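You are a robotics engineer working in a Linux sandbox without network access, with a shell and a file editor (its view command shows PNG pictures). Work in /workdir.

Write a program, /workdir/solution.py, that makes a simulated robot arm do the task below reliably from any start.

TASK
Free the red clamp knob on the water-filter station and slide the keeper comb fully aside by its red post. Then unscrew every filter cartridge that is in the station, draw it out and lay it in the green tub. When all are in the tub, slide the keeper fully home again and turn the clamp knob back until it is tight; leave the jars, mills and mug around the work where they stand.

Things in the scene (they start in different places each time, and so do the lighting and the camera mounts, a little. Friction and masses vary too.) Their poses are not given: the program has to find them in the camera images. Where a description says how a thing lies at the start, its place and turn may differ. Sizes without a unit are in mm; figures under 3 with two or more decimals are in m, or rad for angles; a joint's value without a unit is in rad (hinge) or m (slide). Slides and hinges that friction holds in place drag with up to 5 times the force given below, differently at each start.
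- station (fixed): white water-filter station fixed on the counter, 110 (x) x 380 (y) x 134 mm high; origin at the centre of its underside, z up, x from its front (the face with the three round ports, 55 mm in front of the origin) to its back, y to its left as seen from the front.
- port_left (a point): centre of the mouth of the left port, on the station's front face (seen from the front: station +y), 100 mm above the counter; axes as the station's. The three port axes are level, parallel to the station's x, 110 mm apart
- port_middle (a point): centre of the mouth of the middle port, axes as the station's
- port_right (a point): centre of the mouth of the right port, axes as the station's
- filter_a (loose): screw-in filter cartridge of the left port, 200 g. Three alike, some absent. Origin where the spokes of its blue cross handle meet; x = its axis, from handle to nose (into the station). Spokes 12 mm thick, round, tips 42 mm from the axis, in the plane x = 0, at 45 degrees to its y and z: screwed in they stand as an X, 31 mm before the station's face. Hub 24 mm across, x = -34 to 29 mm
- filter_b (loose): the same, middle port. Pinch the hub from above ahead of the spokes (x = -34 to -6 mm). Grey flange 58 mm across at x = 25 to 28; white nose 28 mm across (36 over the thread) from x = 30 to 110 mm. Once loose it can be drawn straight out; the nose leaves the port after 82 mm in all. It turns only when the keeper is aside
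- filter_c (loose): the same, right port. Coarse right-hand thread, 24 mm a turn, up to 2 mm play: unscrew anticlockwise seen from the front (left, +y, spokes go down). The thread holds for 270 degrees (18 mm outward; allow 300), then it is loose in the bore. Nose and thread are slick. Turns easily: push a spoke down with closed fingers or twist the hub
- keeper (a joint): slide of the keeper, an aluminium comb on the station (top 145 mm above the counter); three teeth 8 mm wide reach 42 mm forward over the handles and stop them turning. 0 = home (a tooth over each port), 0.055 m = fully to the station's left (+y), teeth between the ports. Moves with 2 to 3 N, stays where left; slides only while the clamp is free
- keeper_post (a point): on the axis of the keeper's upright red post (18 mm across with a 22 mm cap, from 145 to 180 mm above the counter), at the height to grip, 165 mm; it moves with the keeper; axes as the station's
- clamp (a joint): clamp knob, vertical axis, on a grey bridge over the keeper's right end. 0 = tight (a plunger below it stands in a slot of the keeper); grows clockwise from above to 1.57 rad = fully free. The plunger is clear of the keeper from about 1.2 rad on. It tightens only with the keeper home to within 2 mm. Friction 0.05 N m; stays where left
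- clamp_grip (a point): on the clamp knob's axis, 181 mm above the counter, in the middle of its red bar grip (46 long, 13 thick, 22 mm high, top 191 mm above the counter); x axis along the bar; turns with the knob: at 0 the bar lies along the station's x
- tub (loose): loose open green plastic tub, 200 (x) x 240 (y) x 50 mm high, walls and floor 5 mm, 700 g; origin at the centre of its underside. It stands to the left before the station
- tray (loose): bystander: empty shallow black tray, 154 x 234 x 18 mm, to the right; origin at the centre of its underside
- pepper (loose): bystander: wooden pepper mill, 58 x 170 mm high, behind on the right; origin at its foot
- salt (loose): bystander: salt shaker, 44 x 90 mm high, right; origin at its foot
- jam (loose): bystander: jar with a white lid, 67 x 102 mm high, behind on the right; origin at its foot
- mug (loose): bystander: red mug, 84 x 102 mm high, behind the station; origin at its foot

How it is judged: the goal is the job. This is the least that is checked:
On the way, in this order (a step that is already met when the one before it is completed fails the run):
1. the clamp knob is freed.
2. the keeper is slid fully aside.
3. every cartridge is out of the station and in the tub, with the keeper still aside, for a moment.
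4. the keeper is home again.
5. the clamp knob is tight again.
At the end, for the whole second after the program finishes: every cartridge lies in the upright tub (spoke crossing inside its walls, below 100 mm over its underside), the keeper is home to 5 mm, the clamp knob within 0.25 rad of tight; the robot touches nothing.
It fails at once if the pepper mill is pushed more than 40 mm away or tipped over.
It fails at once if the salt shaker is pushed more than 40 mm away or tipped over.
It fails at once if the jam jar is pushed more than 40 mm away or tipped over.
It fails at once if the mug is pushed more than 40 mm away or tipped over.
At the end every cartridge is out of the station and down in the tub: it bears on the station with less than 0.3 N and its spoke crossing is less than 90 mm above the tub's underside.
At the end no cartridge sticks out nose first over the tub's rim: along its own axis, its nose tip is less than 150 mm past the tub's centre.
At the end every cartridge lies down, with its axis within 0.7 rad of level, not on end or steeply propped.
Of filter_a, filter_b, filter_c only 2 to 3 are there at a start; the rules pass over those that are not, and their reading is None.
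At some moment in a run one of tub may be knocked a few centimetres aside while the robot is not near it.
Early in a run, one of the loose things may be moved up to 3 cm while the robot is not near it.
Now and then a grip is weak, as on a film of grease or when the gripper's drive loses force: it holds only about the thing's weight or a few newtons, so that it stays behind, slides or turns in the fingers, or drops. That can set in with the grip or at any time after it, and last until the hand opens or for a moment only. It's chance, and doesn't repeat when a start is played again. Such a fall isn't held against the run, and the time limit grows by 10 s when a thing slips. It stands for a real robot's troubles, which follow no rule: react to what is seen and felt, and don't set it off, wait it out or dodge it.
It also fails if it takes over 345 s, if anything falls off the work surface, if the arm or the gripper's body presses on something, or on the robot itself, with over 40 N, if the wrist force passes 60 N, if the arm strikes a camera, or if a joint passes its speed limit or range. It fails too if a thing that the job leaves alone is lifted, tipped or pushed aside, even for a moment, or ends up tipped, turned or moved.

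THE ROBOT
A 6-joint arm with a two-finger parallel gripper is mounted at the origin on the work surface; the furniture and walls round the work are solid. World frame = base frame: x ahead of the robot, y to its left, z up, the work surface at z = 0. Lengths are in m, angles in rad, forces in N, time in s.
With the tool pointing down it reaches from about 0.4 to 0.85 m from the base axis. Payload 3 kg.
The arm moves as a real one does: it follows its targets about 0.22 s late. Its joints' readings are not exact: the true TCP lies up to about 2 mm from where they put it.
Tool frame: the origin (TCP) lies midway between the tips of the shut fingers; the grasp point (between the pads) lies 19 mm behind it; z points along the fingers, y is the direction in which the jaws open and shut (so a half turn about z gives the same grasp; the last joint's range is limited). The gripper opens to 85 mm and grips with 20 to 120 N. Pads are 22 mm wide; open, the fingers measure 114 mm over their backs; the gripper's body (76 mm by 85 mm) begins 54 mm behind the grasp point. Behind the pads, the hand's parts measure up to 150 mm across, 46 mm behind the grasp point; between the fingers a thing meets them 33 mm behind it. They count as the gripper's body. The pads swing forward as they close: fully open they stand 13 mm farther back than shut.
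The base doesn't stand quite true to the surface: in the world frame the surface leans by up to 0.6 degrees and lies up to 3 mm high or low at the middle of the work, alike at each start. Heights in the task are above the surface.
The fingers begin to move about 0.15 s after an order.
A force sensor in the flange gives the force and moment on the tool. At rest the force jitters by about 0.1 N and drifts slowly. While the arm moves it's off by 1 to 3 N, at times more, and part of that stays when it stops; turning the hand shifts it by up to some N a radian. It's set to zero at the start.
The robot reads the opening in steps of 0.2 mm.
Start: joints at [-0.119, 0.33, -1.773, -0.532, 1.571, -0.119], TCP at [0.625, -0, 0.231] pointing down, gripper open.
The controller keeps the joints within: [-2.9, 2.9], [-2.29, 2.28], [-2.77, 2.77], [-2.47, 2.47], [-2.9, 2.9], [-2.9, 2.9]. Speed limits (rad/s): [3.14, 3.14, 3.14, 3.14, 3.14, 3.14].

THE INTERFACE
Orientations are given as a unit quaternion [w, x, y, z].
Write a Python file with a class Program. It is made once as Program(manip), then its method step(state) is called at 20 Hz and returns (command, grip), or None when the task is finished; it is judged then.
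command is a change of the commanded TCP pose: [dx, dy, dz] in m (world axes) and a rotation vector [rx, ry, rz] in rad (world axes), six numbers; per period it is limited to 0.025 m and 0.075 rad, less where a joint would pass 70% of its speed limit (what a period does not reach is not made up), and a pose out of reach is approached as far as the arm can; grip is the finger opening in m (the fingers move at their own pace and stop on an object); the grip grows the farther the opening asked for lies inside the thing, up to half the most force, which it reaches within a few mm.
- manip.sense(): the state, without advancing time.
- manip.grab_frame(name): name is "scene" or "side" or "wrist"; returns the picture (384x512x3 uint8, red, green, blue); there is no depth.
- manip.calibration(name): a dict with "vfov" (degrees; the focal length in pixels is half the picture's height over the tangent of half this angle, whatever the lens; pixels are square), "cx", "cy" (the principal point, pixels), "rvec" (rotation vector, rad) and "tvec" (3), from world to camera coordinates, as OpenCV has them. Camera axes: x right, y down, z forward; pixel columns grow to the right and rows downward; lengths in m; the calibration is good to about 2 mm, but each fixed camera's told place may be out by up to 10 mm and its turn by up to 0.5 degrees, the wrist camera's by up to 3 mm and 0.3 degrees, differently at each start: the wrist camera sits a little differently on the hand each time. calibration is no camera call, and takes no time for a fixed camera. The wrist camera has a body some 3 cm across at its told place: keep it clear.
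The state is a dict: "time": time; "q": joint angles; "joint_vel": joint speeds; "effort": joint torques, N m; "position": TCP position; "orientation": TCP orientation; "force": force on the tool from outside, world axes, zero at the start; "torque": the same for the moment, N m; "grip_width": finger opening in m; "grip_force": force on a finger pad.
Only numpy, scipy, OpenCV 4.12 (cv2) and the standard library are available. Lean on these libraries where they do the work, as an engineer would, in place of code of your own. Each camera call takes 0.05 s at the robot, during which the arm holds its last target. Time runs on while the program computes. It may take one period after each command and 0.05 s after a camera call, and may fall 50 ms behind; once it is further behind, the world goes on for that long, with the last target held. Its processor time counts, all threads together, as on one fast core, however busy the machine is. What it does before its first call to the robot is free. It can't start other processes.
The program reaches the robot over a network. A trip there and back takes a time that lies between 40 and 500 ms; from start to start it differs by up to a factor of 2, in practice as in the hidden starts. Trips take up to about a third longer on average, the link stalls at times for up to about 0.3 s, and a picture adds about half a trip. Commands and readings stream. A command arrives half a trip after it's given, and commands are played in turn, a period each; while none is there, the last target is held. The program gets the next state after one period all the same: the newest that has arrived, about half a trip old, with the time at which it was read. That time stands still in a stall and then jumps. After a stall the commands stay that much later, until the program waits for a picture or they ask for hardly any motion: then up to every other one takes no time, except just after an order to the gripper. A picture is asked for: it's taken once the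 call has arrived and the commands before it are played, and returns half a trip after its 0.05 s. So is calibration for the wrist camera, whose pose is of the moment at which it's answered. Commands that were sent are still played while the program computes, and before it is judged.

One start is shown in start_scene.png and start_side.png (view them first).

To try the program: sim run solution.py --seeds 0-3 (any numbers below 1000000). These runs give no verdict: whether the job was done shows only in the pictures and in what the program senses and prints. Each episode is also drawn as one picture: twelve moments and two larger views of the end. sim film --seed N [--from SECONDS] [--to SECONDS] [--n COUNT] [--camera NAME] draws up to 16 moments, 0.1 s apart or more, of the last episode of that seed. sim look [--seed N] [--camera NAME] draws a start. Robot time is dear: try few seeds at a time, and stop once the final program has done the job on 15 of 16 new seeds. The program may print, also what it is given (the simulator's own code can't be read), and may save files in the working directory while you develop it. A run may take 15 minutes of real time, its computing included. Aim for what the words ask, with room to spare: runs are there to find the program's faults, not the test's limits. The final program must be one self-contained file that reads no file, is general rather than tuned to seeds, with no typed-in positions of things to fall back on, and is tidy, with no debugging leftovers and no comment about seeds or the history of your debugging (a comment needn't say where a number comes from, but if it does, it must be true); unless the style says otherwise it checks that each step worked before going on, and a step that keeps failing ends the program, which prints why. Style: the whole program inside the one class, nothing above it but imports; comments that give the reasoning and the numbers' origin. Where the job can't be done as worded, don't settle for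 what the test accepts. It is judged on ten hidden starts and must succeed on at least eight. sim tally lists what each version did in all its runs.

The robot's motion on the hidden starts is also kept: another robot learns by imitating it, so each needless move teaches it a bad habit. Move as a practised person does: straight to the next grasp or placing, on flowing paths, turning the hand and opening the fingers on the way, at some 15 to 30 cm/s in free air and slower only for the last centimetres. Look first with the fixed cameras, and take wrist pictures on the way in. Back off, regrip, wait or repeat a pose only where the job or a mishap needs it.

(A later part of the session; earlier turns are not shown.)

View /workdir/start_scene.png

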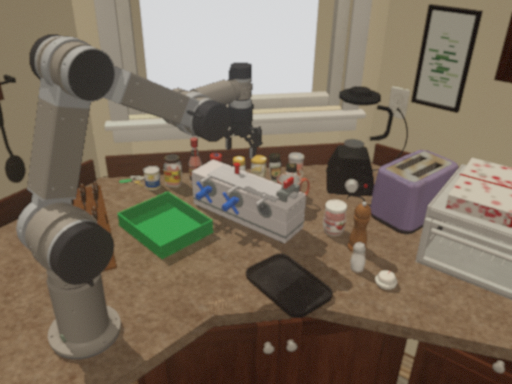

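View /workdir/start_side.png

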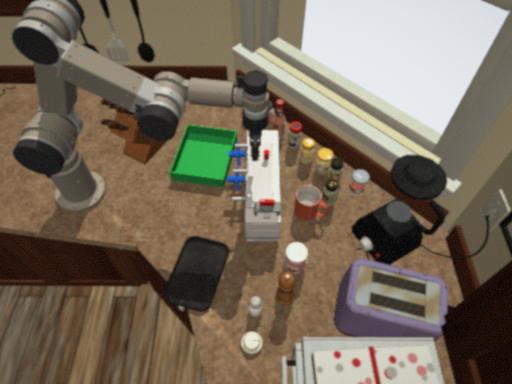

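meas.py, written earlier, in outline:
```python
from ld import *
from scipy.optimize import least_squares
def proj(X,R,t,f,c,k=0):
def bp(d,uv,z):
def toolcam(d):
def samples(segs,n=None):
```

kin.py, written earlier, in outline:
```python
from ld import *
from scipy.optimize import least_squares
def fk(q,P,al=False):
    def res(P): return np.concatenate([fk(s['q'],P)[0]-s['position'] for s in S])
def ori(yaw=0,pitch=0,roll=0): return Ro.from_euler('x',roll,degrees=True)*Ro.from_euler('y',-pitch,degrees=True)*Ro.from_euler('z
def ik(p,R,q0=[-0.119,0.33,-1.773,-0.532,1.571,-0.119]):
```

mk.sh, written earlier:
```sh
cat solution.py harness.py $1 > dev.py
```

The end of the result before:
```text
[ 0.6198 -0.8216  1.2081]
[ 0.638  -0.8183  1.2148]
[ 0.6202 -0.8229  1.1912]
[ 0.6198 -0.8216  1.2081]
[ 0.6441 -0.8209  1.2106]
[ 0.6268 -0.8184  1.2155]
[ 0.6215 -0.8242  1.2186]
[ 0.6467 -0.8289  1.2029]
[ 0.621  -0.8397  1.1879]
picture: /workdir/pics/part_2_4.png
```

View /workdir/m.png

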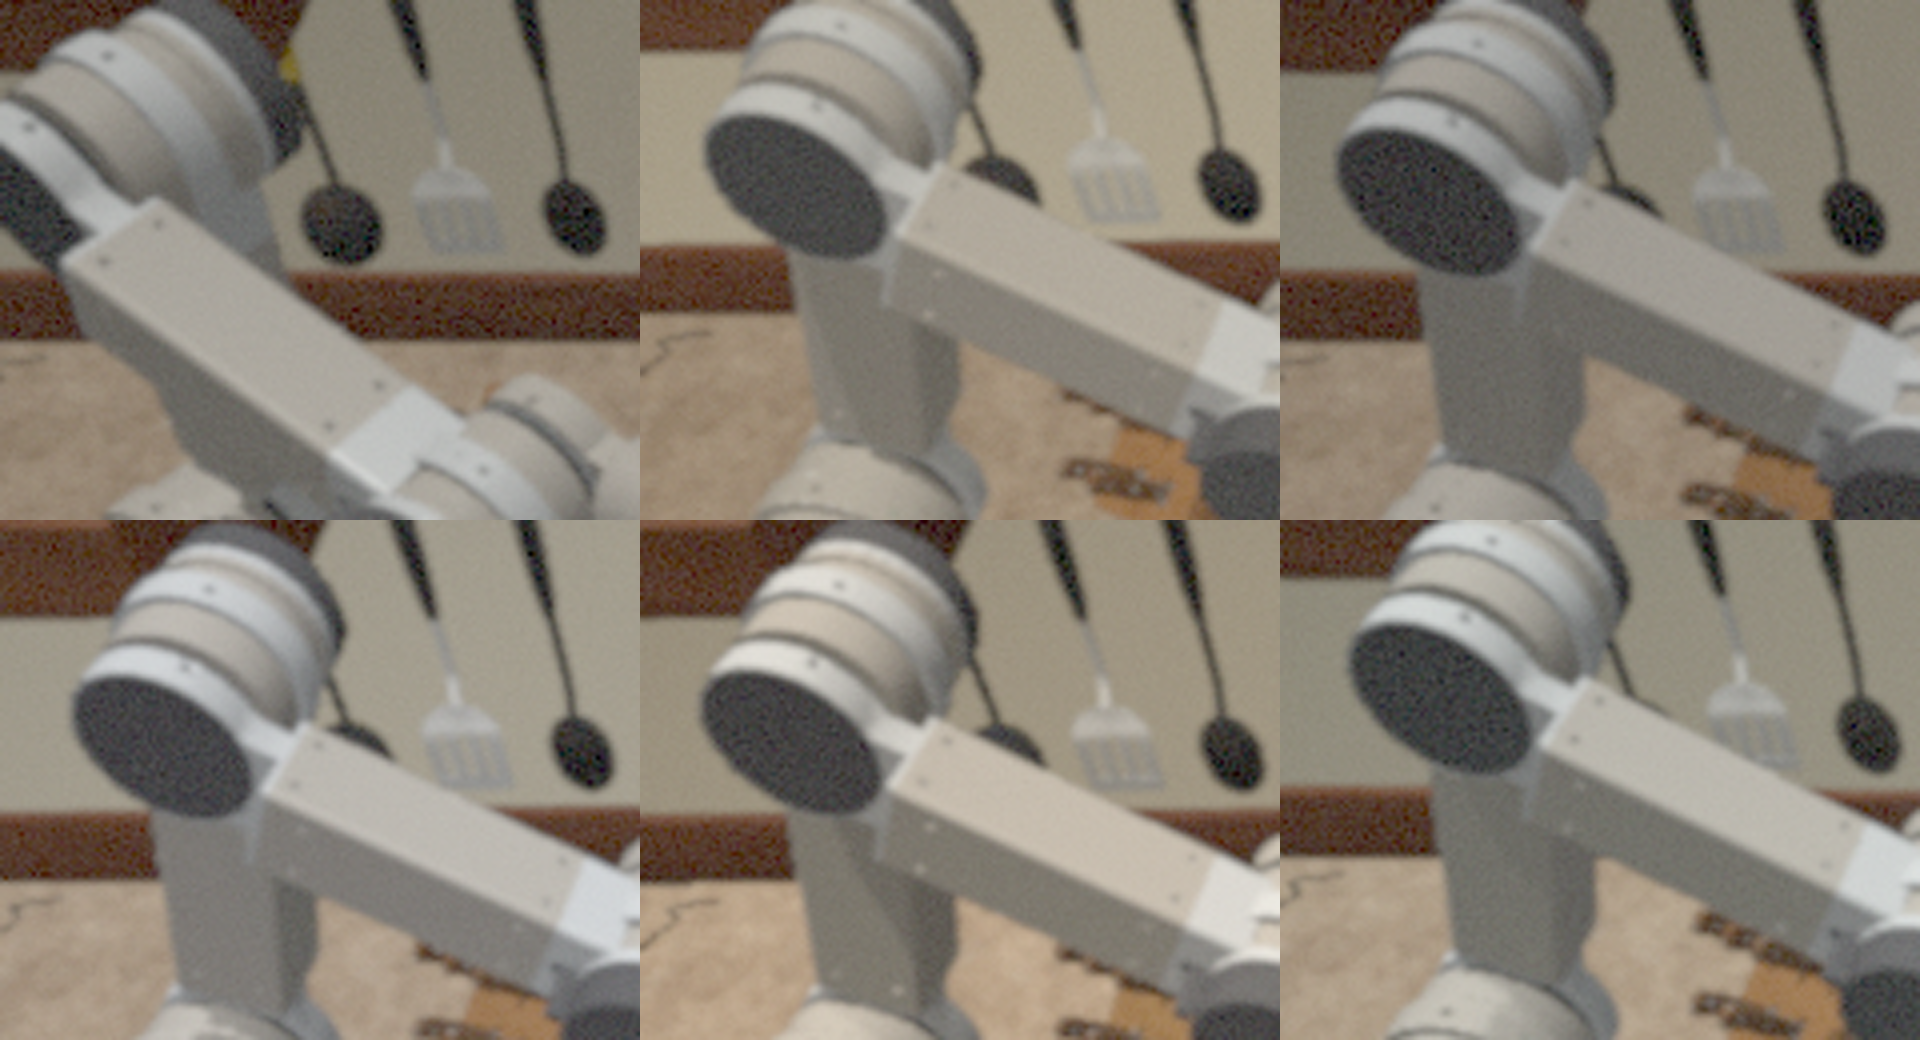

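```bash
cd /workdir; cat > cab.py <<'E'
from meas import *
from kin import fk,ik,P as PP
def rings(q):
    A=fk(q,PP,1)[2]; lat=np.array([-np.sin(q[0]),np.cos(q[0]),0]); rad=np.array([np.cos(q[0]),np.sin(q[0]),0]); th=np.linspace(0,6.283,32)
    ring=lambda c,r:c+r*(np.cos(th)[:,None]*rad+np.sin(th)[:,None]*[0,0,1])
    return [ring(A[1]+lat*l,r) for l,r in ((-.03,.056),(.09,.068),(.165,.066),(.185,.055))]
if __name__=='__main__':
    log,P=pickle.load(open('d/k3.pkl','rb'));ims=[]
    for d,n in ((P[0],'side'),(P[2],'side'),(D[5],'side'),(P[2],'scene'),(P[1],'scene'),(P[0],'scene')):
        im=cv2.resize((255*(d[n]/255.)**.55).astype(np.uint8),None,fx=4,fy=4,interpolation=cv2.INTER_CUBIC)
        for r in rings(d['st']['q']): cv2.polylines(im,[(proj(r,*cam(d[n+'_c']))*4).astype(np.int32)],1,(255,0,0))
        ims.append(im[:520,:640])
    sv('m.png',np.vstack([np.hstack(ims[:3]),np.hstack(ims[3:])]))
    R,t,f,c=cam(P[0]['side_c']);o=-R.T@t
    ray=lambda uv:R.T@np.r_[(np.array(uv)/4-c)/f,1]
    r=ray((400,342));print('backsplash',o-r*o[2]/r[2])
    for y in (.2,.24,.28,.32): print([ (o+ray(uv)*(y-o[1])/ray(uv)[1]).round(3) for uv in ((5,73),(305,5),(285,45))])
    A=np.concatenate(rings([0.700,0.41,-1.695,-0.15,1.69,0.45])); print(A[A[:,1].argmax()])
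E
python3 cab.py
```

View /workdir/m.png

```text
backsplash [-0.0383  0.5722  0.    ]
[array([-0.059,  0.2  ,  0.56 ]), array([0.163, 0.2  , 0.61 ]), array([0.139, 0.2  , 0.582])]
[array([-0.086,  0.24 ,  0.535]), array([0.145, 0.24 , 0.587]), array([0.12 , 0.24 , 0.557])]
[array([-0.113,  0.28 ,  0.51 ]), array([0.127, 0.28 , 0.564]), array([0.101, 0.28 , 0.533])]
[array([-0.139,  0.32 ,  0.484]), array([0.109, 0.32 , 0.54 ]), array([0.083, 0.32 , 0.508])]
[0.0332 0.2699 0.6074]
```

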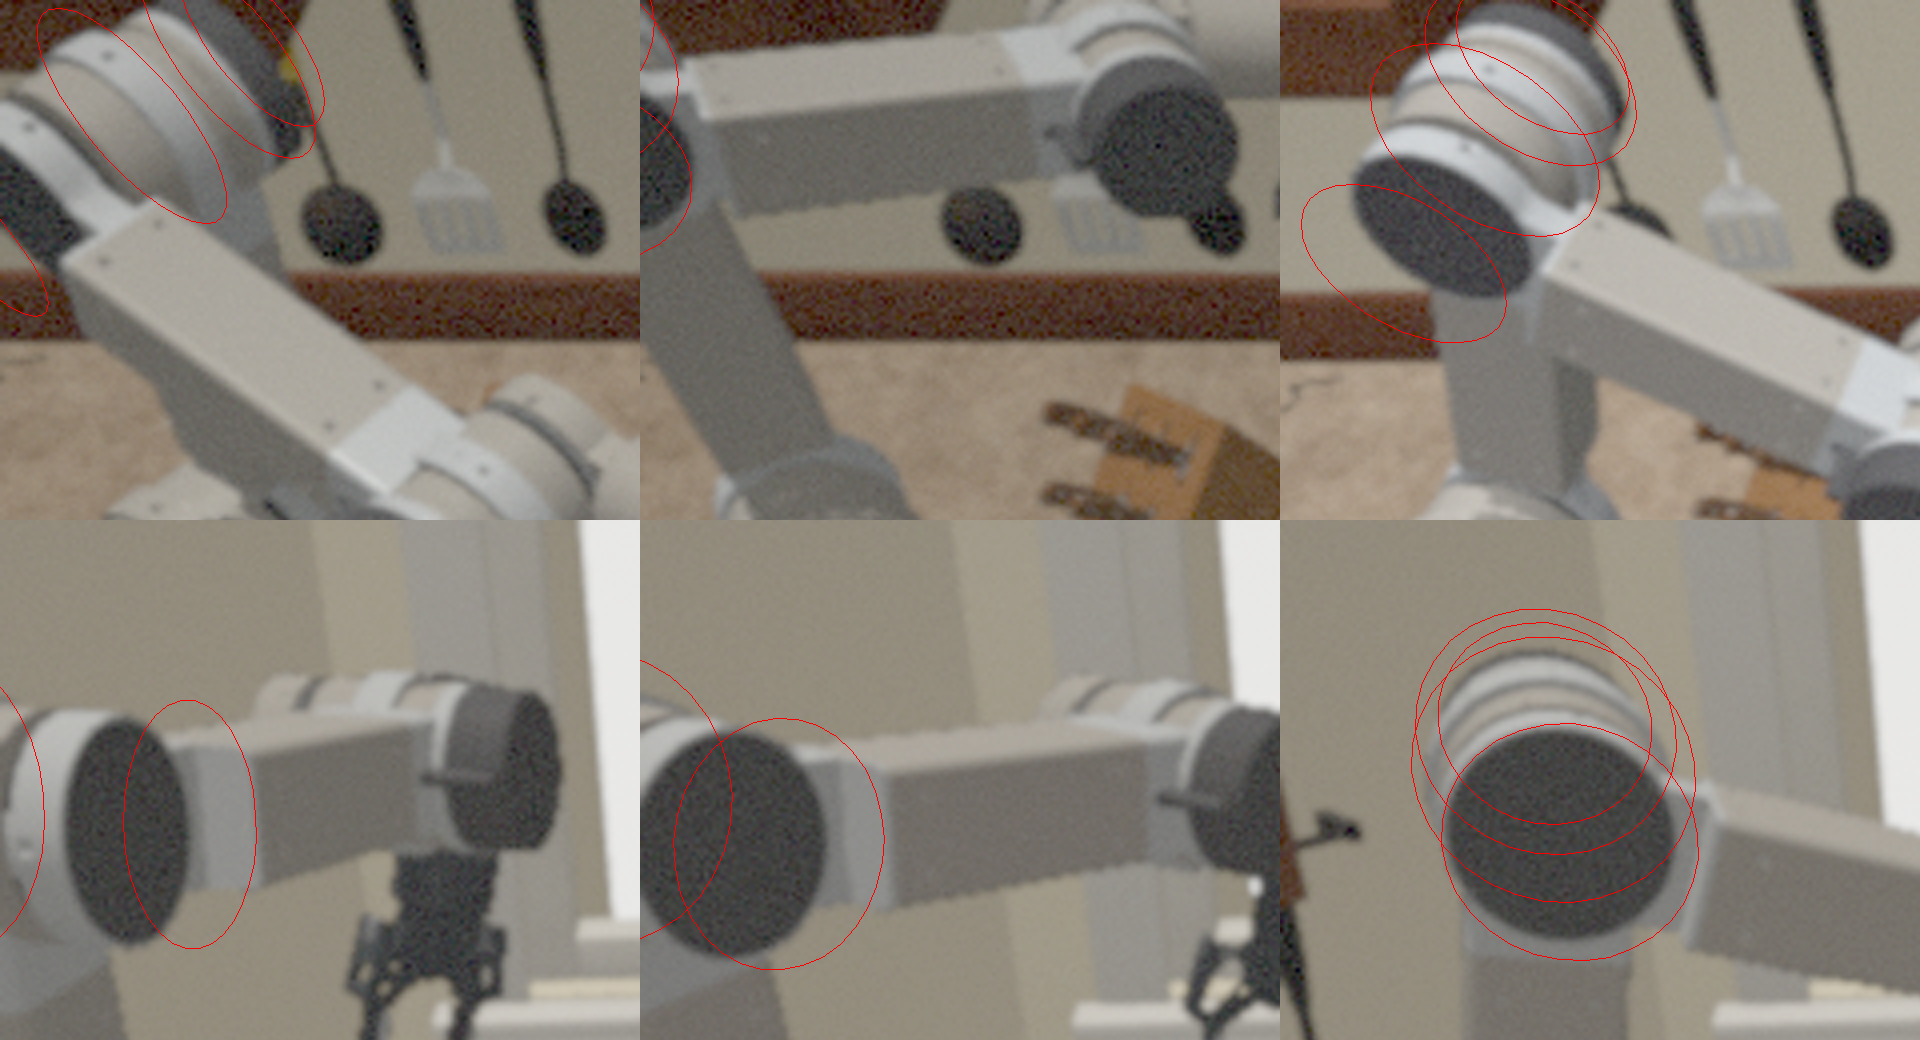

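```bash
cd /workdir && cat solution.py
```

```bash
cd /workdir && cat harness.py mk.sh rd.py chk.py kin.py cab.py; ls d pics | head -80; sim tally
```

```text
import itertools
from collections import deque, namedtuple

import cv2
import numpy as np
from scipy.optimize import least_squares
from scipy.spatial.distance import cdist
from scipy.spatial.transform import Rotation


class Program:
    """Frees the keeper, moves every cartridge into the tub and locks the keeper again.

    The job is a generator that yields one command per period. A pose is [x, y, z, yaw, pitch, roll]
    in m and rad (turns about z, y, x). The hand's pose has its origin at the TCP, x towards the wrist
    camera and z up the hand, so zero angles point the fingers down; positive pitch leans it forward.
    Shapes are written in mm. A rigid contact builds up about 20 N per mm, faster than the lagging arm
    can be stopped, so the paths rest on vision and geometry, and force only serves as a last guard.
    """

    DT = 0.05
    FAST = 0.25         # m/s in free air
    TURN_RATE = 1.3     # rad/s, under the controller's 1.5 so that no command is cut short
    TRIES = 4

    # Station frame, from the task text. The places of the post and the knob on the station are not
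    # given there and were triangulated from wrist pictures.
    PORTS = {"left": 0.11, "middle": 0.0, "right": -0.11}
    FACE_X, SPOKES_X, AXIS_Z, TRAVEL = -0.055, -0.086, 0.100, 0.055
    POST, KNOB = (0.012, 0.050), (0.012, -0.150)
    KNOB_FREE = 1.57

    LEAD, THREAD = 0.024, 0.018     # advance per turn, and the advance that frees the thread
    NOSE_X = 0.110
    PINCH_X = -0.022                # the 22 mm pads stay 5 mm clear of the spokes
    PINCH_DEPTH = 0.016             # hub axis behind the fingertips
    OPEN = 0.044                    # 10 mm to spare on either side of the hub
    CARRY_Z = 0.19                  # a cartridge that droops in the grip still clears the tub's load

    View = namedtuple("View", "image R t f c")

    def __init__(self, manip):
        self.manip = manip
        self.grip = 0.085
        self.mount = np.zeros(6)    # error of the wrist camera's told place and turn, tool frame
        self.shift = {"scene": np.zeros(2), "side": np.zeros(2)}    # error of the fixed cameras, pixels
        self.waiting = []           # ports whose cartridge has not been touched yet
        self.removed = 0            # how many cartridges have been unscrewed
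        self.laid = []              # poses of the cartridges in the tub, tub frame
        window = np.hanning(9)[1:-1]
        self.window = window / window.sum()
        self.make_shapes()
        self.script = self.job()

    def step(self, state):
        self.state = state
        try:
            return next(self.script, None)
        except RuntimeError as reason:
            print("Stopped:", reason)
            return None

    def job(self):
        self.sent = np.r_[self.state["position"], 0.0, 0.0, 0.0]
        self.trail = deque(maxlen=len(self.window))
        self.halt()
        yield from self.survey()
        yield from self.turn_knob(0.0, self.KNOB_FREE)
        yield from self.slide_keeper(0.0, self.TRAVEL)
        while self.waiting:
            yield from self.remove_cartridge(self.waiting.pop(0))
        yield from self.slide_keeper(self.TRAVEL, 0.0)
        yield from self.turn_knob(self.KNOB_FREE, 0.0)
        yield from self.tick(len(self.window))
        print(f"Done: {self.removed} cartridges in the tub, keeper home, clamp tight.")

    # ---------------------------------------------------------------- geometry

    @staticmethod
    def turn(pose):
        return Rotation.from_euler("ZYX", pose[3:])

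    def place(self, pose, points):
        """Points given in the frame `pose`, expressed in that frame's parent."""
        return np.asarray(points) @ self.turn(pose).as_matrix().T + pose[:3]

    def local(self, pose, points):
        return (np.asarray(points) - pose[:3]) @ self.turn(pose).as_matrix()

    def compose(self, frame, pose):
        return np.r_[self.place(frame, pose[:3]), (self.turn(frame) * self.turn(pose)).as_euler("ZYX")]

    def relative(self, frame, pose):
        return np.r_[self.local(frame, pose[:3]), (self.turn(frame).inv() * self.turn(pose)).as_euler("ZYX")]

    def at(self, x, y, z, yaw=0.0, pitch=0.0, roll=0.0):
        """World pose of a place on the station; the counter's slight lean is kept out of the angles."""
        return np.r_[self.place(self.station, [x, y, z]), self.station[3] + yaw, pitch, roll]

    def screwed_in(self, port):
        return self.at(self.SPOKES_X, self.PORTS[port], self.AXIS_Z, roll=np.pi / 4)

    def make_shapes(self):
        """Convex point sets for outlines in pictures, and balls (x, y, z, radius) for clearances."""
        ring = np.array([(0, np.cos(a), np.sin(a)) for a in np.arange(16) * np.pi / 8])
        ball = np.array([(np.cos(a), 0, 0) + np.sin(a) * p for a in np.arange(9) * np.pi / 8 for p in ring])
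        along = np.array([1, 0, 0])
        hub = np.r_[12 * ring - 34 * along, 12 * ring + 25 * along]
        spokes = [np.r_[6 * ball + 36 * way, 6 * ball - 36 * way] for way in ring[[0, 4]]]
        self.handle_parts = [part / 1000 for part in (hub, *spokes)]
        self.nose_part = np.r_[18 * ring + 30 * along, 15 * ring + 110 * along] / 1000
        self.tub_box = np.array(list(itertools.product((-100, 100), (-120, 120), (0, 50)))) / 1000
        self.knob_box = np.array(list(itertools.product((-23, 23), (-6.5, 6.5), (169, 191)))) / 1000

        self.core_balls = np.array([(x, 0, 0, 12) for x in (-22, -8, 8)]
                                   + [(48, 0, 0, 18), (64, 0, 0, 14), (80, 0, 0, 14), (96, 0, 0, 14)]) / 1000
        self.spoke_balls = np.array([(*(r * p), 6) for p in ring[::4] for r in (18, 27, 36)]) / 1000
        rims = [(*(radius * p + x * along), 2) for x, radius in ((26.5, 27), (108, 12), (-32, 10)) for p in ring]
        self.cartridge_balls = np.r_[self.core_balls, self.spoke_balls, np.array(rims) / 1000]

    @staticmethod
    def hand_balls(opening):
        """Pads, finger links, knuckles, body and camera, from the task's sizes and the camera's told place."""
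        half = opening * 500
        finger = [(x, half + y, z, 5) for x in (-6, 6) for y in (5, 10) for z in (5, 14, 23, 32)]
        finger += [(-11, half + 9, 50, 8), (11, half + 9, 50, 8), (0, half + 25, 52, 8), (0, 58, 85, 14)]
        rest = [(0, 0, 112, 42), (0, 0, 160, 45), (80, 17, 142, 20)]
        return np.r_[finger, np.multiply(finger, (1, -1, 1, 1)), rest] / 1000

    def moved(self, pose, balls):
        return np.c_[self.place(pose, balls[:, :3]), balls[:, 3]]

    def box_clearance(self, balls, frame, boxes):
        """Least gap between balls and boxes, each box given by two corners in mm in `frame`."""
        points, boxes = self.local(frame, balls[:, :3])[:, None], np.array(boxes) / 1000
        outside = np.maximum(boxes[:, 0] - points, points - boxes[:, 1])
        distance = np.linalg.norm(np.maximum(outside, 0), axis=2) + np.minimum(outside.max(2), 0)
        return (distance - balls[:, 3:]).min()

    def station_clearance(self, balls):
        body, teeth = [(-55, -190, 0), (55, 190, 146)], [(-97, -59, 132), (0, 169, 146)]
        post, clamp = [(0, 92, 0), (24, 118, 181)], [(-25, -175, 0), (55, -125, 192)]
        return self.box_clearance(balls, self.station, [body, teeth, post, clamp])

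    # ---------------------------------------------------------------- motion

    def tick(self, count=1):
        """Commands a 0.35 s running mean of the goal, which joins straight legs into a flowing path."""
        for _ in range(count):
            self.trail.append(self.goal)
            pose = self.window @ np.array(self.trail)
            command = np.r_[pose[:3] - self.sent[:3], (self.turn(pose) * self.turn(self.sent).inv()).as_rotvec()]
            self.sent = pose
            yield command, self.grip

    def go(self, pose, speed=FAST, unless=None):
        """Moves the goal straight to `pose`; stops the arm and returns False as soon as `unless` holds."""
        start, way = self.goal, pose - self.goal
        seconds = max(np.linalg.norm(way[:3]) / speed, np.linalg.norm(way[3:]) / self.TURN_RATE)
        count = max(1, int(np.ceil(seconds / self.DT)))
        for i in range(count):
            self.goal = start + way * (i + 1) / count
            yield from self.tick()
            if unless and unless():
                self.halt()
                return False
        return True

    def halt(self):
        """Takes back what the lagging arm has not yet done, as far as one command can."""
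        back = self.state["position"] - self.sent[:3]
        self.goal = self.sent + np.r_[back * min(1, 0.015 / (np.linalg.norm(back) + 1e-9)), 0, 0, 0]
        self.trail.extend([self.goal] * len(self.window))

    def hand(self):
        pointing = Rotation.from_quat(self.state["orientation"], scalar_first=True)
        return np.r_[self.state["position"], (pointing * Rotation.from_euler("x", np.pi)).as_euler("ZYX")]

    def arrive(self, within):
        """Lets the arm catch up with the goal; a radian counts as 0.1 m."""
        for _ in range(20):
            if np.linalg.norm((self.hand() - self.goal) * (1, 1, 1, 0.1, 0.1, 0.1)) < within:
                break
            yield from self.tick()

    def force_guard(self, limit):
        rest = self.state["force"].copy()
        return lambda: np.linalg.norm(self.state["force"] - rest) > limit

    def pinch(self, opening):
        """Closes as the arm covers its last millimetres (the fingers start late) and waits until they stop."""
        yield from self.arrive(0.006)
        self.grip, before = opening, self.state["grip_width"]
        widths = deque(maxlen=3)
        for _ in range(40):
            yield from self.tick()
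            widths.append(self.state["grip_width"])
            if len(widths) == 3 and widths[0] < before - 0.001 and np.ptp(widths) < 0.001:
                break

    def release(self, opening):
        """The fingers answer sooner than the arm, so the next move may be ordered 0.15 s after them."""
        self.grip = opening
        yield from self.tick(3)

    def rise(self, height):
        yield from self.go(np.r_[self.goal[:2], max(height, self.goal[2]), self.goal[3:]], 0.2)

    # ---------------------------------------------------------------- pictures

    @staticmethod
    def project(view, points):
        seen = points @ view.R.T + view.t
        return seen[..., :2] / seen[..., 2:] * view.f + view.c

    @staticmethod
    def on_level(view, pixels, height):
        """Where the rays through `pixels` reach a given height."""
        origin, rays = -view.R.T @ view.t, np.c_[(pixels - view.c) / view.f, np.ones(len(pixels))] @ view.R
        return origin + rays * (height - origin[2]) / rays[:, 2:]

    @staticmethod
    def sample(image, pixels, outside=0.0):
        grid = pixels.astype(np.float32).reshape(-1, pixels.shape[-2], 2)
        return cv2.remap(image, grid, None, cv2.INTER_LINEAR, borderValue=outside).reshape(pixels.shape[:-1])

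    @staticmethod
    def colour(view, name):
        """Masks from channel ratios, which hold in light and in shadow."""
        r, g, b = cv2.split(cv2.GaussianBlur(view.image.astype(np.float32), (0, 0), 0.6))
        if name == "red":
            mask = r > 2 * np.maximum(g, b) + 10
        elif name == "green":
            mask = g > 1.25 * np.maximum(r, b) + 5
        elif name == "blue":
            mask = (b > 1.5 * r + 8) & (b > 1.2 * g)
        elif name == "counter":
            mask = (r > g) & (g > b) & (b < 0.74 * r - 4)
        else:
            mask = np.minimum(r, b) > np.maximum(0.74 * np.maximum(r, g), 45)
        return mask.astype(np.uint8)

    @staticmethod
    def outline(mask):
        contours = cv2.findContours(mask, cv2.RETR_LIST, cv2.CHAIN_APPROX_NONE)[0]
        pixels = np.concatenate([c[:, 0] for c in contours if len(c) > 12] + [np.zeros((0, 2), int)])
        return pixels[((pixels > 1) & (pixels < np.array(mask.shape[::-1]) - 2)).all(1)]

    def beyond(self, view, pose, parts, pixels):
        """How many pixels lie between `pixels` and the outline of convex parts; negative inside."""
        gaps, rotation = [], self.turn(pose).as_matrix()
        for part in parts:
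            corners = self.project(view, part @ rotation.T + pose[:3])
            hull = corners[cv2.convexHull(corners.astype(np.float32), returnPoints=False)[:, 0]]
            normal = (np.roll(hull, -1, 0) - hull) @ [[0, -1], [1, 0]]
            normal /= np.linalg.norm(normal, axis=1, keepdims=True)
            gaps.append((pixels @ normal.T - (hull * normal).sum(1)).max(1))
        return np.min(gaps, axis=0)

    @staticmethod
    def prior(error, spread):
        """A prior cut into 25 small residuals, so that a robust loss does not discard it as an outlier."""
        return np.tile(error / spread / 5, 25)

    def told_view(self, name):
        image, told = self.manip.grab_frame(name), self.manip.calibration(name)
        focal = 0.5 * image.shape[0] / np.tan(np.radians(told["vfov"]) / 2)
        return self.View(image, Rotation.from_rotvec(told["rvec"]).as_matrix(), np.array(told["tvec"]),
                         focal, np.array([told["cx"], told["cy"]]) + self.shift.get(name, 0))

    def mounted(self, image, mount, rotation, position):
        """The wrist camera's view for a given mount error and tool pose."""
        R = self.lens.R @ cv2.Rodrigues(-mount[3:])[0] @ rotation.T
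        centre = rotation @ (mount[:3] - self.lens.R.T @ self.lens.t) + position
        return self.lens._replace(image=image, R=R, t=-R @ centre)

    def wrist_view(self):
        """The hand may still be creeping; the picture is about 0.075 s older than the state that follows it."""
        before = self.state
        image = self.manip.grab_frame("wrist")
        self.state = after = self.manip.sense()
        share = 0.075 / max(after["time"] - before["time"], 0.15)
        first, second = (Rotation.from_quat(s["orientation"], scalar_first=True) for s in (before, after))
        rotation = Rotation.from_rotvec(share * (first * second.inv()).as_rotvec()) * second
        position = after["position"] + share * (before["position"] - after["position"])
        return self.mounted(image, self.mount, rotation.as_matrix(), position)

    def hand_in(self, view):
        """The hand's pose at the moment of a wrist picture."""
        camera = self.mounted(None, self.mount, np.diag([1, -1, -1]), np.zeros(3))
        return np.r_[view.R.T @ (camera.t - view.t), Rotation.from_matrix(view.R.T @ camera.R).as_euler("ZYX")]

    # ---------------------------------------------------------------- finding the station

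    def survey(self):
        """Finds the station, the cartridges and the tub, normally without moving."""
        for _ in range(self.TRIES):
            views = [self.told_view(name) for name in (*self.shift, "wrist")]
            state = self.manip.sense()
            rotation = Rotation.from_quat(state["orientation"], scalar_first=True).as_matrix()
< truncated lines 301-693 >
...S_Z + up / 1000), speed, blocked)):
                raise InterruptedError

        self.grip = 0.0
        fresh = advance < self.LEAD / 16
        try:
            yield from to(0, 8 if fresh else -20, 90, self.FAST)
            blocked = self.force_guard(20)
            for stroke in range(strokes):
                upright = 90 * stroke - 45 * fresh
                if upright < 0:
                    yield from to(0, 7, 55, 0.12)
                    yield from to(0, 7, 22, 0.09)
                else:
                    yield from to(upright, -31, 57, 0.16)
                    yield from to(upright, -31, 16, 0.12)
                    yield from self.tick(3)
                    yield from to(upright + 50, 10, 20, 0.09)
                yield from to(upright + 70, 22, 13, 0.07)
                yield from to(upright + 90, *((23, 1) if upright < 180 else (26, -3)), 0.05)
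                yield from self.tick(3)
                yield from to(upright + 90, 22, 57, 0.16)
        except InterruptedError:
            print("The fingers caught on a spoke; backing off.")
            yield from self.rise(self.at(0, y, self.AXIS_Z + 0.06)[2])

    def loosen(self, port):
        """Unscrews a cartridge until a picture shows that its thread is free, and returns its pose."""
        y, advance, strokes = self.PORTS[port], 0.0, 4
        for _ in range(self.TRIES):
            yield from self.unscrew(y, advance, strokes)
            self.grip = self.OPEN
            yield from self.go(self.at(self.SPOKES_X - self.THREAD + self.PINCH_X - 0.008, y, 0.155, pitch=0.12), 0.15)
            yield from self.arrive(0.008)
            # In the play of the bore the handle sags, by some 5 mm once the thread is free.
            guesses = [self.at(self.SPOKES_X - out, y, self.AXIS_Z - out / 4, pitch=-3 * out, roll=roll)
                       for out, roll in ((0.020, 0), (0.012, np.pi / 4), (0.003, 0))]
            pose = self.fit_cartridge([self.wrist_view()], guesses, (0.01, 0.002, 0.0005, 0.02, 0.02, 0.5))
            if pose is None:
                raise RuntimeError(f"the {port} cartridge cannot be seen in its port")
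            advance = self.SPOKES_X - self.local(self.station, pose[:3])[0]
            if advance > self.THREAD - 0.001:
                return pose
            print(f"The {port} cartridge is only {advance * 1000:.0f} mm out; turning on.")
            strokes = int(np.ceil((self.THREAD + 0.001 - advance) / (self.LEAD / 4)))
        raise RuntimeError(f"the {port} cartridge will not unscrew")

    def in_port(self, pose):
        x, _, z = self.local(self.station, pose[:3])
        return z > self.AXIS_Z - 0.02 and x + self.NOSE_X > self.FACE_X and abs(pose[3] - self.station[3]) < 0.3

    def lies_in_tub(self, pose):
        crossing, nose = self.local(self.tub, self.place(pose, [(0, 0, 0), (self.NOSE_X, 0, 0)]))
        return bool((np.abs(crossing) < (0.09, 0.11, 0.08)).all() and (np.abs(nose[:2]) < (0.11, 0.13)).all()
                    and abs(np.sin(pose[4])) < np.sin(0.6))

    def others(self):
        return [self.compose(self.tub, pose) for pose in self.laid] + [self.screwed_in(p) for p in self.waiting]

    def grasp(self, pose, x, angles):
        hand = np.r_[self.place(pose, (x, 0, 0)), angles]
        return np.r_[self.place(hand, (0, 0, -self.PINCH_DEPTH)), angles]

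    def choose_grasp(self, pose):
        """For a cartridge out of its port: the grasp that clears everything and does not cramp the arm."""
        walls = [[(x, -120, 0), (x + 5, 120, 50)] for x in (-100, 95)]
        walls += [[(-100, y, 0), (100, y + 5, 50)] for y in (-120, 115)] + [[(-900, -900, -50), (900, 900, 5)]]
        things = np.concatenate([self.moved(pose, self.spoke_balls)]
                                + [self.moved(other, self.cartridge_balls) for other in self.others()])
        opened, closed = self.hand_balls(self.OPEN), self.hand_balls(0.024)
        options = []
        for x, flip, pitch, roll in itertools.product((self.PINCH_X, -0.027, 0.075), (0, np.pi),
                                                      (0, 0.25, 0.45, -0.25, -0.45), (0, 0.35, -0.35)):
            yaw = (pose[3] + flip + np.pi) % (2 * np.pi) - np.pi
            hand = self.grasp(pose, x, (yaw, pitch, roll))
            # The last joint must reach the yaw, and the wrist, 227 mm up the hand, should stay 0.53 m out.
            wrist = np.linalg.norm(self.place(hand, (0, 0, 0.227))[:2])
            if abs(yaw) > 2.2 or wrist < min(0.5, np.linalg.norm(hand[:2]) - 0.01):
                continue
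            balls = self.moved(hand, np.concatenate([closed] + [opened + (0, 0, up, 0) for up in (0, 0.025, 0.05)]))
            gap = min(self.station_clearance(balls), self.box_clearance(balls, self.tub, walls),
                      (cdist(balls[:, :3], things[:, :3]) - balls[:, 3:] - things[:, 3]).min())
            cost = 4 * max(0.53 - wrist, 0) + 0.3 * (x > 0) + 0.1 * (flip > 0) + 0.1 * np.hypot(pitch, roll)
            if gap > -0.002:
                options.append((cost - 150 * min(gap, 0.005), hand.tolist()))
        if not options:
            raise RuntimeError("a cartridge lies where the hand has no room to grip it")
        return np.array(min(options)[1])

    def transfer(self, pose):
        """Takes a cartridge from `pose` to the tub; returns False if it was lost on the way."""
        ported = self.in_port(pose)
        if ported:
            # The slight lean keeps the arm's wrist high while the hand draws towards the base.
            hand = self.grasp(pose, self.PINCH_X, (self.station[3], 0.12, 0))
        else:
            hand = self.choose_grasp(pose)
            yield from self.go(np.r_[self.place(hand, (0, 0, 0.1)), hand[3:]])
            yield from self.arrive(0.002)
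            closer = self.fit_cartridge([self.found_in, self.wrist_view()], [pose], (0.01, 0.01, 0.01, 0.2, 0.2, 0.3))
            pose = pose if closer is None else closer
            hand = self.choose_grasp(pose)
        self.grip = self.OPEN
        above = np.r_[self.place(hand, (0, 0, 0.055)), hand[3:]]
        if np.linalg.norm(above[:2] - self.goal[:2]) > 0.015 or not ported:
            yield from self.go(above, 0.15)
            yield from self.arrive(0.008)
        else:
            yield from self.go(above, 0.1)
        if not (yield from self.go(hand, 0.12 if ported else 0.05, self.force_guard(15))):
            return False
        yield from self.pinch(0.010)
        held = self.relative(hand, pose)
        return not self.lost() and (yield from self.draw_out(pose, ported)) and (yield from self.lay(held))

    def lost(self):
        """The fingers are asked for 10 mm, so they close well past the 24 mm hub once it is gone."""
        return self.state["grip_width"] < 0.017

    def draw_out(self, pose, ported):
        """Draws the nose clear of the port and, while lifting, of the teeth, which reach 42 mm forward."""
        start, away = self.goal, np.r_[-np.cos(self.station[3]), -np.sin(self.station[3]), 0, 0, 0, 0]
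        up = np.array([0, 0, 1, 0, 0, 0])
        points = self.local(self.station, self.place(pose, self.cartridge_balls[:, :3]))
        inside = points[np.abs(points[:, 1]) < 0.21, 0].max(initial=-1) - self.FACE_X
        stuck = self.force_guard(25)

        def weak():
            """While the bore still carries the cartridge, a failing grip can be renewed without a drop."""
            return self.lost() or stuck() or self.state["grip_force"] < 15

        if ported:
            # Rising 5 mm takes out the sag, so that the nose runs free in the bore.
            if not ((yield from self.go(start + 0.008 * away + 0.003 * up, 0.025, weak))
                    and (yield from self.go(start + max(inside - 0.025, 0.008) * away + 0.005 * up, 0.12, weak))):
                return False
            clear = start + (inside + 0.018) * away + 0.005 * up
        else:
            clear = start + max(inside + 0.075, 0) * away + 0.02 * up
        lifted = np.r_[(clear + 0.034 * ported * away)[:2], 0.165, start[3:]] + (0, 0, 0, 0, 0.15 * ported, 0)
        return (yield from self.go(clear, 0.12, self.lost)) and (yield from self.go(lifted, self.FAST, self.lost))

    def plan_lay(self, held):
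        """Hand poses for touching down nose first and for letting go, at a free place in the tub.

        The hand leans forward by up to 28 degrees: that keeps the arm's wrist away from its shoulder and
        above the things that stand near the base. The cartridge pivots in the pads once its nose is down.
        The hand also rolls until the spokes stand 10 degrees past upright, so that each cartridge tips to
        the left when let go and the free room stays in one piece on the right.
        """
        pinched = self.local(held, (0, 0, self.PINCH_DEPTH)) * (1, 0, 0)
        spin = (held[5] + np.pi / 4) % (np.pi / 2) - np.pi / 4
        roll = np.clip(-0.17 - spin, -0.25, 0) if abs(spin) < 0.3 and abs(held[3]) < 1 else 0.0
        things = np.concatenate([self.moved(pose, self.cartridge_balls) for pose in self.laid] + [np.zeros((0, 4))])

        def rest_height(balls, margin):
            """How high the balls must stay to clear the floor, the rim and the other cartridges."""
            on_rim = (np.abs(balls[:, :2]) + balls[:, 3:] + margin / 2 > (0.095, 0.115)).any(1)
            height = (np.where(on_rim, 0.05, 0.005) + balls[:, 3] - balls[:, 2]).max()
            overlap = (balls[:, 3:] + things[:, 3] + margin) ** 2 - cdist(balls[:, :2], things[:, :2]) ** 2
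            over = things[:, 2] + np.sqrt(np.maximum(overlap, 0)) - balls[:, 2:3]
            return over[overlap > 0].max(initial=height)

        aim = 0.06 - 0.064 * len(self.laid) if self.waiting else -0.056    # the tub fills from left to right
        lean = np.interp(np.linalg.norm(self.tub[:2]), (0.49, 0.57), (0.49, 0.38))
        for pitch in np.arange(lean, 0, -0.05):
            hand = np.array([0, 0, 0, 0, pitch, roll])
            first = self.compose(hand, held)
            last = np.r_[first[:4], min(first[4], 0.3), first[5]]    # at 0.3 rad the low spoke is 5 mm up
            last[:3] += self.place(first, pinched) - self.place(last, pinched)
            cartridge = self.moved(last, self.cartridge_balls)
            balls = np.r_[cartridge, self.moved(hand, self.hand_balls(self.OPEN))]
            centre = (cartridge[:, :2].max(0) + cartridge[:, :2].min(0)) / 2
            options = []
            for x, y in itertools.product((0.008, -0.008), np.arange(0.06, -0.069, -0.008)):
                offset = np.r_[(x, y) - centre, 0, 0]
                height = rest_height(balls + offset, 0.003)
                cost = height + 0.3 * rest_height(balls + offset, 0.009) + 0.05 * abs(y - aim) - 0.03 * x
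                options.append((cost, *offset[:2], height))
            hand[:3] = min(options)[1:]
            if self.station_clearance(self.moved(self.compose(self.tub, hand), self.hand_balls(self.OPEN))) > 0.01:
                break
        swing = self.place(last, (self.NOSE_X, 0, 0)) - self.place(first, (self.NOSE_X, 0, 0))
        return self.compose(self.tub, hand + np.r_[swing, 0, 0, 0]), self.compose(self.tub, hand)

    def lay(self, held):
        """Carries the cartridge over the tub, checks both in a picture, lays it down and lifts the hand."""
        touch, _ = self.plan_lay(held)
        if not (yield from self.go(np.r_[touch[:2], self.CARRY_Z, touch[3:5], 0], self.FAST, self.lost)):
            return False
        yield from self.arrive(0.015)
        view = self.wrist_view()
        if self.lost():
            return False
        self.update_tub(view)
        touch, down = self.plan_lay(self.seen_in_hand(view, held))
        up = np.array([0, 0, 1, 0, 0, 0])
        yield from self.go(touch + 0.065 * up, 0.2)    # over the free place before the nose passes the rim
        yield from self.go(touch + 0.015 * up, 0.18)
        yield from self.go(touch, 0.08)
        yield from self.go(down, 0.05, self.force_guard(20))
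        yield from self.arrive(0.004)
        yield from self.release(self.OPEN)
        yield from self.go(np.r_[self.place(self.goal, (0, 0, 0.05)), self.goal[3:]], 0.15)
        yield from self.go(np.r_[self.goal[:2], self.CARRY_Z, self.goal[3], 0.25, 0])
        yield from self.arrive(0.02)
        return True

    def tub_holds_all(self):
        self.take_stock(self.wrist_view())
        return len(self.laid) == self.removed

    def seen_in_hand(self, view, held):
        """The cartridge's pose in the hand now: in a weak grip it may have slid or swung nose down."""
        hand, pivot = self.hand_in(view), np.array([0, 0, self.PINCH_DEPTH, 0, 0, 0])
        guesses = [self.compose(hand, self.compose(pivot + (0, 0, 0, 0, swing, 0), held - pivot))
                   for swing in np.array([0, 0.3, 0.6, 0.9]) * np.sign(np.cos(held[3]))]
        pose = self.fit_cartridge([view], guesses, (0.004, 0.002, 0.004, 0.05, 0.15, 0.1))
        return held if pose is None else self.relative(hand, pose)

    def look_at(self, spot):
        """A wrist picture from 0.22 m up with the spot in the open, ahead of the fingers."""
        reach = np.array(spot[:2]) - (0.03, 0)
        reach *= max(1, 0.4 / np.linalg.norm(reach))
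        yield from self.go(np.r_[reach, 0.22, 0, 0, 0])
        yield from self.arrive(0.002)
        self.found_in = self.wrist_view()
        return self.found_in

    def search(self):
        """Looks for a lost cartridge where it left the hand, in the tub, and where the fixed cameras see blue.

        Returns its pose, or None if it turns out to lie in the tub.
        """
        here = self.place(self.hand(), (0.03, 0, 0))
        yield from self.release(self.OPEN)
        yield from self.rise(0.17)
        if not self.over_tub(here):
            pose = self.find_cartridge((yield from self.look_at(here)), self.others())
            if pose is not None and not self.over_tub(pose[:3]):
                return pose

        strays = self.take_stock((yield from self.look_at(self.tub)))
        if strays or len(self.laid) == self.removed:
            return strays[0] if strays else None

        spots = np.concatenate([self.on_level(view, self.blue_spots(view, self.others(), 1.5), 0.04)
                                for view in map(self.told_view, self.shift)])
        spots = spots[~self.over_tub(spots) & (np.linalg.norm(spots - here, axis=1) < 0.35)
                      & (self.local(self.station, spots)[:, 0] < self.FACE_X)]
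        for spot in sorted(spots, key=lambda spot: np.linalg.norm(spot - here))[:self.TRIES]:
            pose = self.find_cartridge((yield from self.look_at(spot)), self.others())
            if pose is not None and not self.over_tub(pose[:3]):
                return pose
        if not self.over_tub(here):
            raise RuntimeError("a cartridge was dropped and cannot be found")
        print("It left the hand over the tub and is nowhere outside, so the others must hide it.")
        return None
```

```text

import pickle as _pk, time as _tm
_Base=Program
class _M:
    def __init__(s,m,o): s.m=m;s.o=o
    def sense(s): return s.m.sense()
    def calibration(s,n): return s.m.calibration(n)
    def grab_frame(s,n):
        im=s.m.grab_frame(n); s.o._q.append(('pic',n,im,s.m.sense(),s.m.calibration(n) if n!='wrist' else None)); return im
def _f(p): return None if p is None else np.r_[p[:3]*1000,np.degrees(p[3:])].round().astype(int).tolist()
class Program(_Base):
    def __init__(s,m):
        s._q=[]; s._f=None; super().__init__(_M(m,s))
    def _where(s):
        g=s.script;L=[]
        while g is not None and getattr(g,'gi_frame',None) is not None:
            L.append(g.gi_frame.f_code.co_name); g=g.gi_yieldfrom
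        return '/'.join(x for x in L[1:] if x not in('tick','remove_cartridge'))
    def loosen(s,port):
        p=yield from super().loosen(port); print('%.1f'%s.state['time'],port,'out',(s.local(s.station,p[:3])*1000+(86,-1000*s.PORTS[port],-100)).round(1),'spin %.0f'%np.degrees(p[5])); return p
    def seen_in_hand(s,v,h):
        r=super().seen_in_hand(v,h); print('   held',_f(h),_f(r),'SAME' if r is h else '','tub',_f(s.tub)); return r
    def take_stock(s,v):
        r=super().take_stock(v); print('   stock %.1f'%s.state['time'],[_f(x) for x in s.laid],'strays',[_f(s.relative(s.tub,x)) for x in r]); return r
    def choose_grasp(s,p):
        r=super().choose_grasp(p); print('   grasp',_f(p),_f(r)); return r
    def step(s,st):
        r=super().step(st)
        if s._f is None:
            name='/workdir/d/r_%d_%d.pkl'%(round(s.station[0]*1000),round(s.station[1]*1000)); print(name,_f(s.station),_f(s.tub),s.waiting); s._f=open(name,'wb')
            v={k:getattr(s,k,None) for k in('station','mount','tub','shift')}; v['lens']=tuple(s.lens); _pk.dump(v,s._f)
        s._q.append(('st',st,s.sent.copy(),s.grip,s._where()))
        for x in s._q: _pk.dump(x,s._f)
        s._q.clear(); s._f.flush()
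        return r
cat solution.py harness.py $1 > dev.py
from ld import *
import os,sys
from solution import Program
def load(f=None):
    f=f or max(glob.glob('/workdir/d/r_*.pkl'),key=os.path.getmtime); h=open(f,'rb'); v=pickle.load(h); S=[];P=[]
    try:
        while 1:
            x=pickle.load(h); (S if x[0]=='st' else P).append(x[1:])
    except (EOFError,pickle.UnpicklingError): pass
    for i,x in enumerate(P):
        prev=[s[0] for s in S if s[0]['time']<x[2]['time']-1e-6]
        if prev:
            a=prev[-1];b=dict(x[2]);w=.075/max(b['time']-a['time'],.15); b['position']=b['position']*(1-w)+w*a['position']; b['orientation']=b['orientation']*(1-w)+w*a['orientation']*np.sign(a['orientation']@b['orientation']); P[i]=(x[0],x[1],b,x[3])
    p=Program(None); p.__dict__.update(v); p.lens=p.View(*v['lens']); return p,S,P
def view(p,pic):
    n,im,st,c=pic
    if n=='wrist': return p.mounted(im,p.mount,Ro.from_quat(st['orientation'],scalar_first=True).as_matrix(),st['position'])
    R,t,f,cc=cam(c); return p.View(im,R,t,f,cc+p.shift[n])
def dump(p,S,a=0,b=999,k=1):
    Rs=p.turn(p.station); Ri=Rs.inv()
    for st,sent,g,w in S[::k]:
        if a<=st['time']<=b: print('%6.2f'%st['time'],'p',(Ri.apply(st['position']-p.station[:3])*1000).round(1),'c',(Ri.apply(sent[:3]-p.station[:3])*1000).round(1),'F',Ri.apply(st['force']).round(1),'T',Ri.apply(st['torque']).round(2),'w %.1f/%.0f gf %.0f'%(st['grip_width']*1000,g*1000,st['grip_force']),w)
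if __name__=='__main__':
    p,S,P=load(sys.argv[4] if len(sys.argv)>4 else None); dump(p,S,*[float(x) for x in sys.argv[1:3]],int(sys.argv[3]))
def f6(p): return None if p is None else np.r_[p[:3]*1000,np.degrees(p[3:])].round(1).tolist()
def drawc(p,v,poses,tub=None):
    im=v.image.copy()
    for pose in poses:
        if pose is None: continue
        for part in p.handle_parts+[p.cartridge_balls[-48:-32,:3],p.cartridge_balls[-32:-16,:3]]:
            h=cv2.convexHull(p.project(v,p.place(pose,part)).astype(np.float32)); cv2.polylines(im,[(h*16).astype(np.int32)],1,(255,255,0),1,cv2.LINE_AA,4)
    if tub is not None:
        h=cv2.convexHull(p.project(v,p.place(tub,p.tub_box)).astype(np.float32)); cv2.polylines(im,[(h*16).astype(np.int32)],1,(255,0,255),1,cv2.LINE_AA,4)
    return im
from rd import *
from kin import fk,P as PP
import itertools
K=np.concatenate([np.linspace((x,y,.3),(x+.035,y+.07,.215),8) for x,y in ((.132,.165),(.158,.149),(.184,.133))]+[np.linspace((.17,.26,.238),(.238,.22,.238),6)])
def clear(q):
    A=fk(q,PP,1)[2]; lat=np.array([-np.sin(q[0]),np.cos(q[0]),0]); d=K-A[2]; l=d@lat; r=np.linalg.norm(d-l[:,None]*lat,axis=1)
    f=lambda a,b,R:np.where((l>a)&(l<b),r-R,np.hypot(np.maximum(r-R,0),np.maximum(a-l,l-b)))
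    return min(f(-.055,.03,.055).min(),f(.03,.11,.042).min())-.008,np.linalg.norm(A[2]-[0,0,.2755])
n=int(sys.argv[1]) if len(sys.argv)>1 else 1
for f in sorted(glob.glob('d/r_*.pkl'),key=os.path.getmtime)[-n:]:
    p,S,P=load(f); C=np.array([clear(s[0]['q']) for s in S[::2]]); i=C[:,0].argmin()
    cam=min(p.station_clearance(p.moved(np.r_[s[0]['position'],(Ro.from_quat(s[0]['orientation'],scalar_first=True)*Ro.from_euler('x',np.pi)).as_euler('ZYX')],np.array([[.08,.0174,.1424,.017]]))) for s in S[::2])
    key=lambda s:[w for w in s[3].split('/') if w in('turn_knob','slide_keeper','unscrew','loosen','transfer','draw_out','lay','search')][-1:] 
    o=[]
    for k,g in itertools.groupby(S,key):
        g=list(g); F=[np.linalg.norm(s[0]['force']) for s in g]
        if k: o.append('%s %.1fs %.0fN'%(k[0][:5],g[-1][0]['time']-g[0][0]['time'],max(F)))
    print(f,'knife %.0f (%s) shoulder %.0f cam %.0f'%(C[i,0]*1000,S[2*i][3],C[:,1].min()*1000,cam*1000)); print('   ',' | '.join(o))
from ld import *
from scipy.optimize import least_squares
def fk(q,P,al=False):
    h,a2,a3,d4,d5,d6=P
    R=Ro.from_rotvec([0,0,q[0]]); p=np.array([0,0,h]); pts=[p]
    R=R*Ro.from_rotvec([0,q[1],0]); p=p+R.apply([0,0,a2]); pts.append(p)
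    R=R*Ro.from_rotvec([0,-q[2],0]); p=p+R.apply([0,0,a3]); pts.append(p)
    R=R*Ro.from_rotvec([0,q[3],0]); p=p+R.apply([0,d4,d5]); pts.append(p)
    R=R*Ro.from_rotvec([0,0,q[4]-np.pi/2]); p=p+R.apply([d6,0,0]); pts.append(p)
    R=R*Ro.from_rotvec([q[5],0,0])*Ro.from_matrix([[0,0,1],[0,-1,0],[1,0,0]])
    return (p,R,pts) if al else (p,R)
if __name__=='__main__':
    log,Pc=pickle.load(open('d/k.pkl','rb'))
    S=[l[0] for l in log][::5]
    def res(P): return np.concatenate([fk(s['q'],P)[0]-s['position'] for s in S])
    r=least_squares(res,[.3,.4,.3,.07,.2,.2]); print(r.x,np.abs(r.fun).max())
    print(max((fk(s['q'],r.x)[1]*Ro.from_quat(s['orientation'],scalar_first=True).inv()).magnitude() for s in S))
    for d in Pc:
        R,t,f,c=cam(d['wrist_c']); Rt=Ro.from_quat(d['st']['orientation'],scalar_first=True).as_matrix()
        print(Rt.T@(-R.T@t-d['st']['position']),Ro.from_matrix(Rt.T@R.T).as_rotvec())
    for s,c in log[12:60]: print(round(s['time'],3),s['position'],c[0],s['force'])
P=[0.2755,0.3619,0.3148,0.0742,0.232,0.2269]
def ori(yaw=0,pitch=0,roll=0): return Ro.from_euler('x',roll,degrees=True)*Ro.from_euler('y',-pitch,degrees=True)*Ro.from_euler('z',yaw,degrees=True)*Ro.from_quat([1,0,0,0])
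def ik(p,R,q0=[-0.119,0.33,-1.773,-0.532,1.571,-0.119]):
    def r(q):
        a,b=fk(q,P); return np.r_[a-p,0.3*(b*R.inv()).as_rotvec()]
    s=least_squares(r,q0); return s.x,np.abs(s.fun).max()
from meas import *
from kin import fk,ik,P as PP
def rings(q):
    A=fk(q,PP,1)[2]; lat=np.array([-np.sin(q[0]),np.cos(q[0]),0]); rad=np.array([np.cos(q[0]),np.sin(q[0]),0]); th=np.linspace(0,6.283,32)
    ring=lambda c,r:c+r*(np.cos(th)[:,None]*rad+np.sin(th)[:,None]*[0,0,1])
    return [ring(A[1]+lat*l,r) for l,r in ((-.03,.056),(.09,.068),(.165,.066),(.185,.055))]
if __name__=='__main__':
    log,P=pickle.load(open('d/k3.pkl','rb'));ims=[]
    for d,n in ((P[0],'side'),(P[2],'side'),(D[5],'side'),(P[2],'scene'),(P[1],'scene'),(P[0],'scene')):
        im=cv2.resize((255*(d[n]/255.)**.55).astype(np.uint8),None,fx=4,fy=4,interpolation=cv2.INTER_CUBIC)
        for r in rings(d['st']['q']): cv2.polylines(im,[(proj(r,*cam(d[n+'_c']))*4).astype(np.int32)],1,(255,0,0))
        ims.append(im[:520,:640])
    sv('m.png',np.vstack([np.hstack(ims[:3]),np.hstack(ims[3:])]))
    R,t,f,c=cam(P[0]['side_c']);o=-R.T@t
    ray=lambda uv:R.T@np.r_[(np.array(uv)/4-c)/f,1]
    r=ray((400,342));print('backsplash',o-r*o[2]/r[2])
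    for y in (.2,.24,.28,.32): print([ (o+ray(uv)*(y-o[1])/ray(uv)[1]).round(3) for uv in ((5,73),(305,5),(285,45))])
    A=np.concatenate(rings([0.700,0.41,-1.695,-0.15,1.69,0.45])); print(A[A[:,1].argmax()])
d:
k.pkl
k3.pkl
keep1.pkl
keep2.pkl
p0_414.pkl
p1_720.pkl
p2_117.pkl
p3_358.pkl
p4_597.pkl
p5_394.pkl
p6_195.pkl
p7_477.pkl
r_599_5.pkl
r_653_-6.pkl
r_658_-2.pkl
r_678_12.pkl
x.pk

pics:
film_10_3.png
film_11_2.png
film_12_2.png
film_13_2.png
film_14_2.png
film_15_2.png
film_16_2.png
film_17_2.png
film_18_2.png
film_19_3.png
film_21_3.png
film_21_4.png
film_9_2.png
look_1.png
look_2.png
look_3.png
look_4.png
look_5.png
part_0_2.png
part_1_2.png
part_2_4.png
versions 1-1: 8 runs
version 2, probe2.py: 1 runs, on seeds 2; peak wrist force 1 N, highest fall 0 mm, largest shift of a thing to be left alone 0 mm
version 3, probe3.py: 1 runs, on seeds 3; peak wrist force 1 N, highest fall 0 mm, largest shift of a thing to be left alone 0 mm
version 4, dev.py: 1 runs, on seeds 2; peak wrist force 61 N, highest fall 0 mm, largest shift of a thing to be left alone 0 mm
version 5, dev.py: 1 runs, on seeds 2; peak wrist force 37 N, highest fall 0 mm, largest shift of a thing to be left alone 0 mm
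version 6, dev.py: 1 runs, on seeds 2; peak wrist force 61 N, highest fall 0 mm, largest shift of a thing to be left alone 0 mm
version 7, dev.py: 1 runs, on seeds 2; peak wrist force 61 N, highest fall 0 mm, largest shift of a thing to be left alone 0 mm
version 8, dev.py: 1 runs, on seeds 2; peak wrist force 13 N, highest fall 0 mm, largest shift of a thing to be left alone 0 mm
version 9, dev.py: 1 runs, on seeds 2; peak wrist force 1 N, highest fall 0 mm, largest shift of a thing to be left alone 0 mm
version 10, dev.py: 1 runs, on seeds 2; peak wrist force 61 N, highest fall 0 mm, largest shift of a thing to be left alone 0 mm
version 11, dev.py: 1 runs, on seeds 2; peak wrist force 24 N, highest fall 1 mm, largest shift of a thing to be left alone 0 mm
version 12, dev.py: 1 runs, on seeds 3; peak wrist force 28 N, highest fall 3 mm, largest shift of a thing to be left alone 0 mm
version 13, dev.py: 2 runs, on seeds 3-4; peak wrist force 62 N, highest fall 2 mm, largest shift of a thing to be left alone 0 mm
The program as it stands hasn't run.
```

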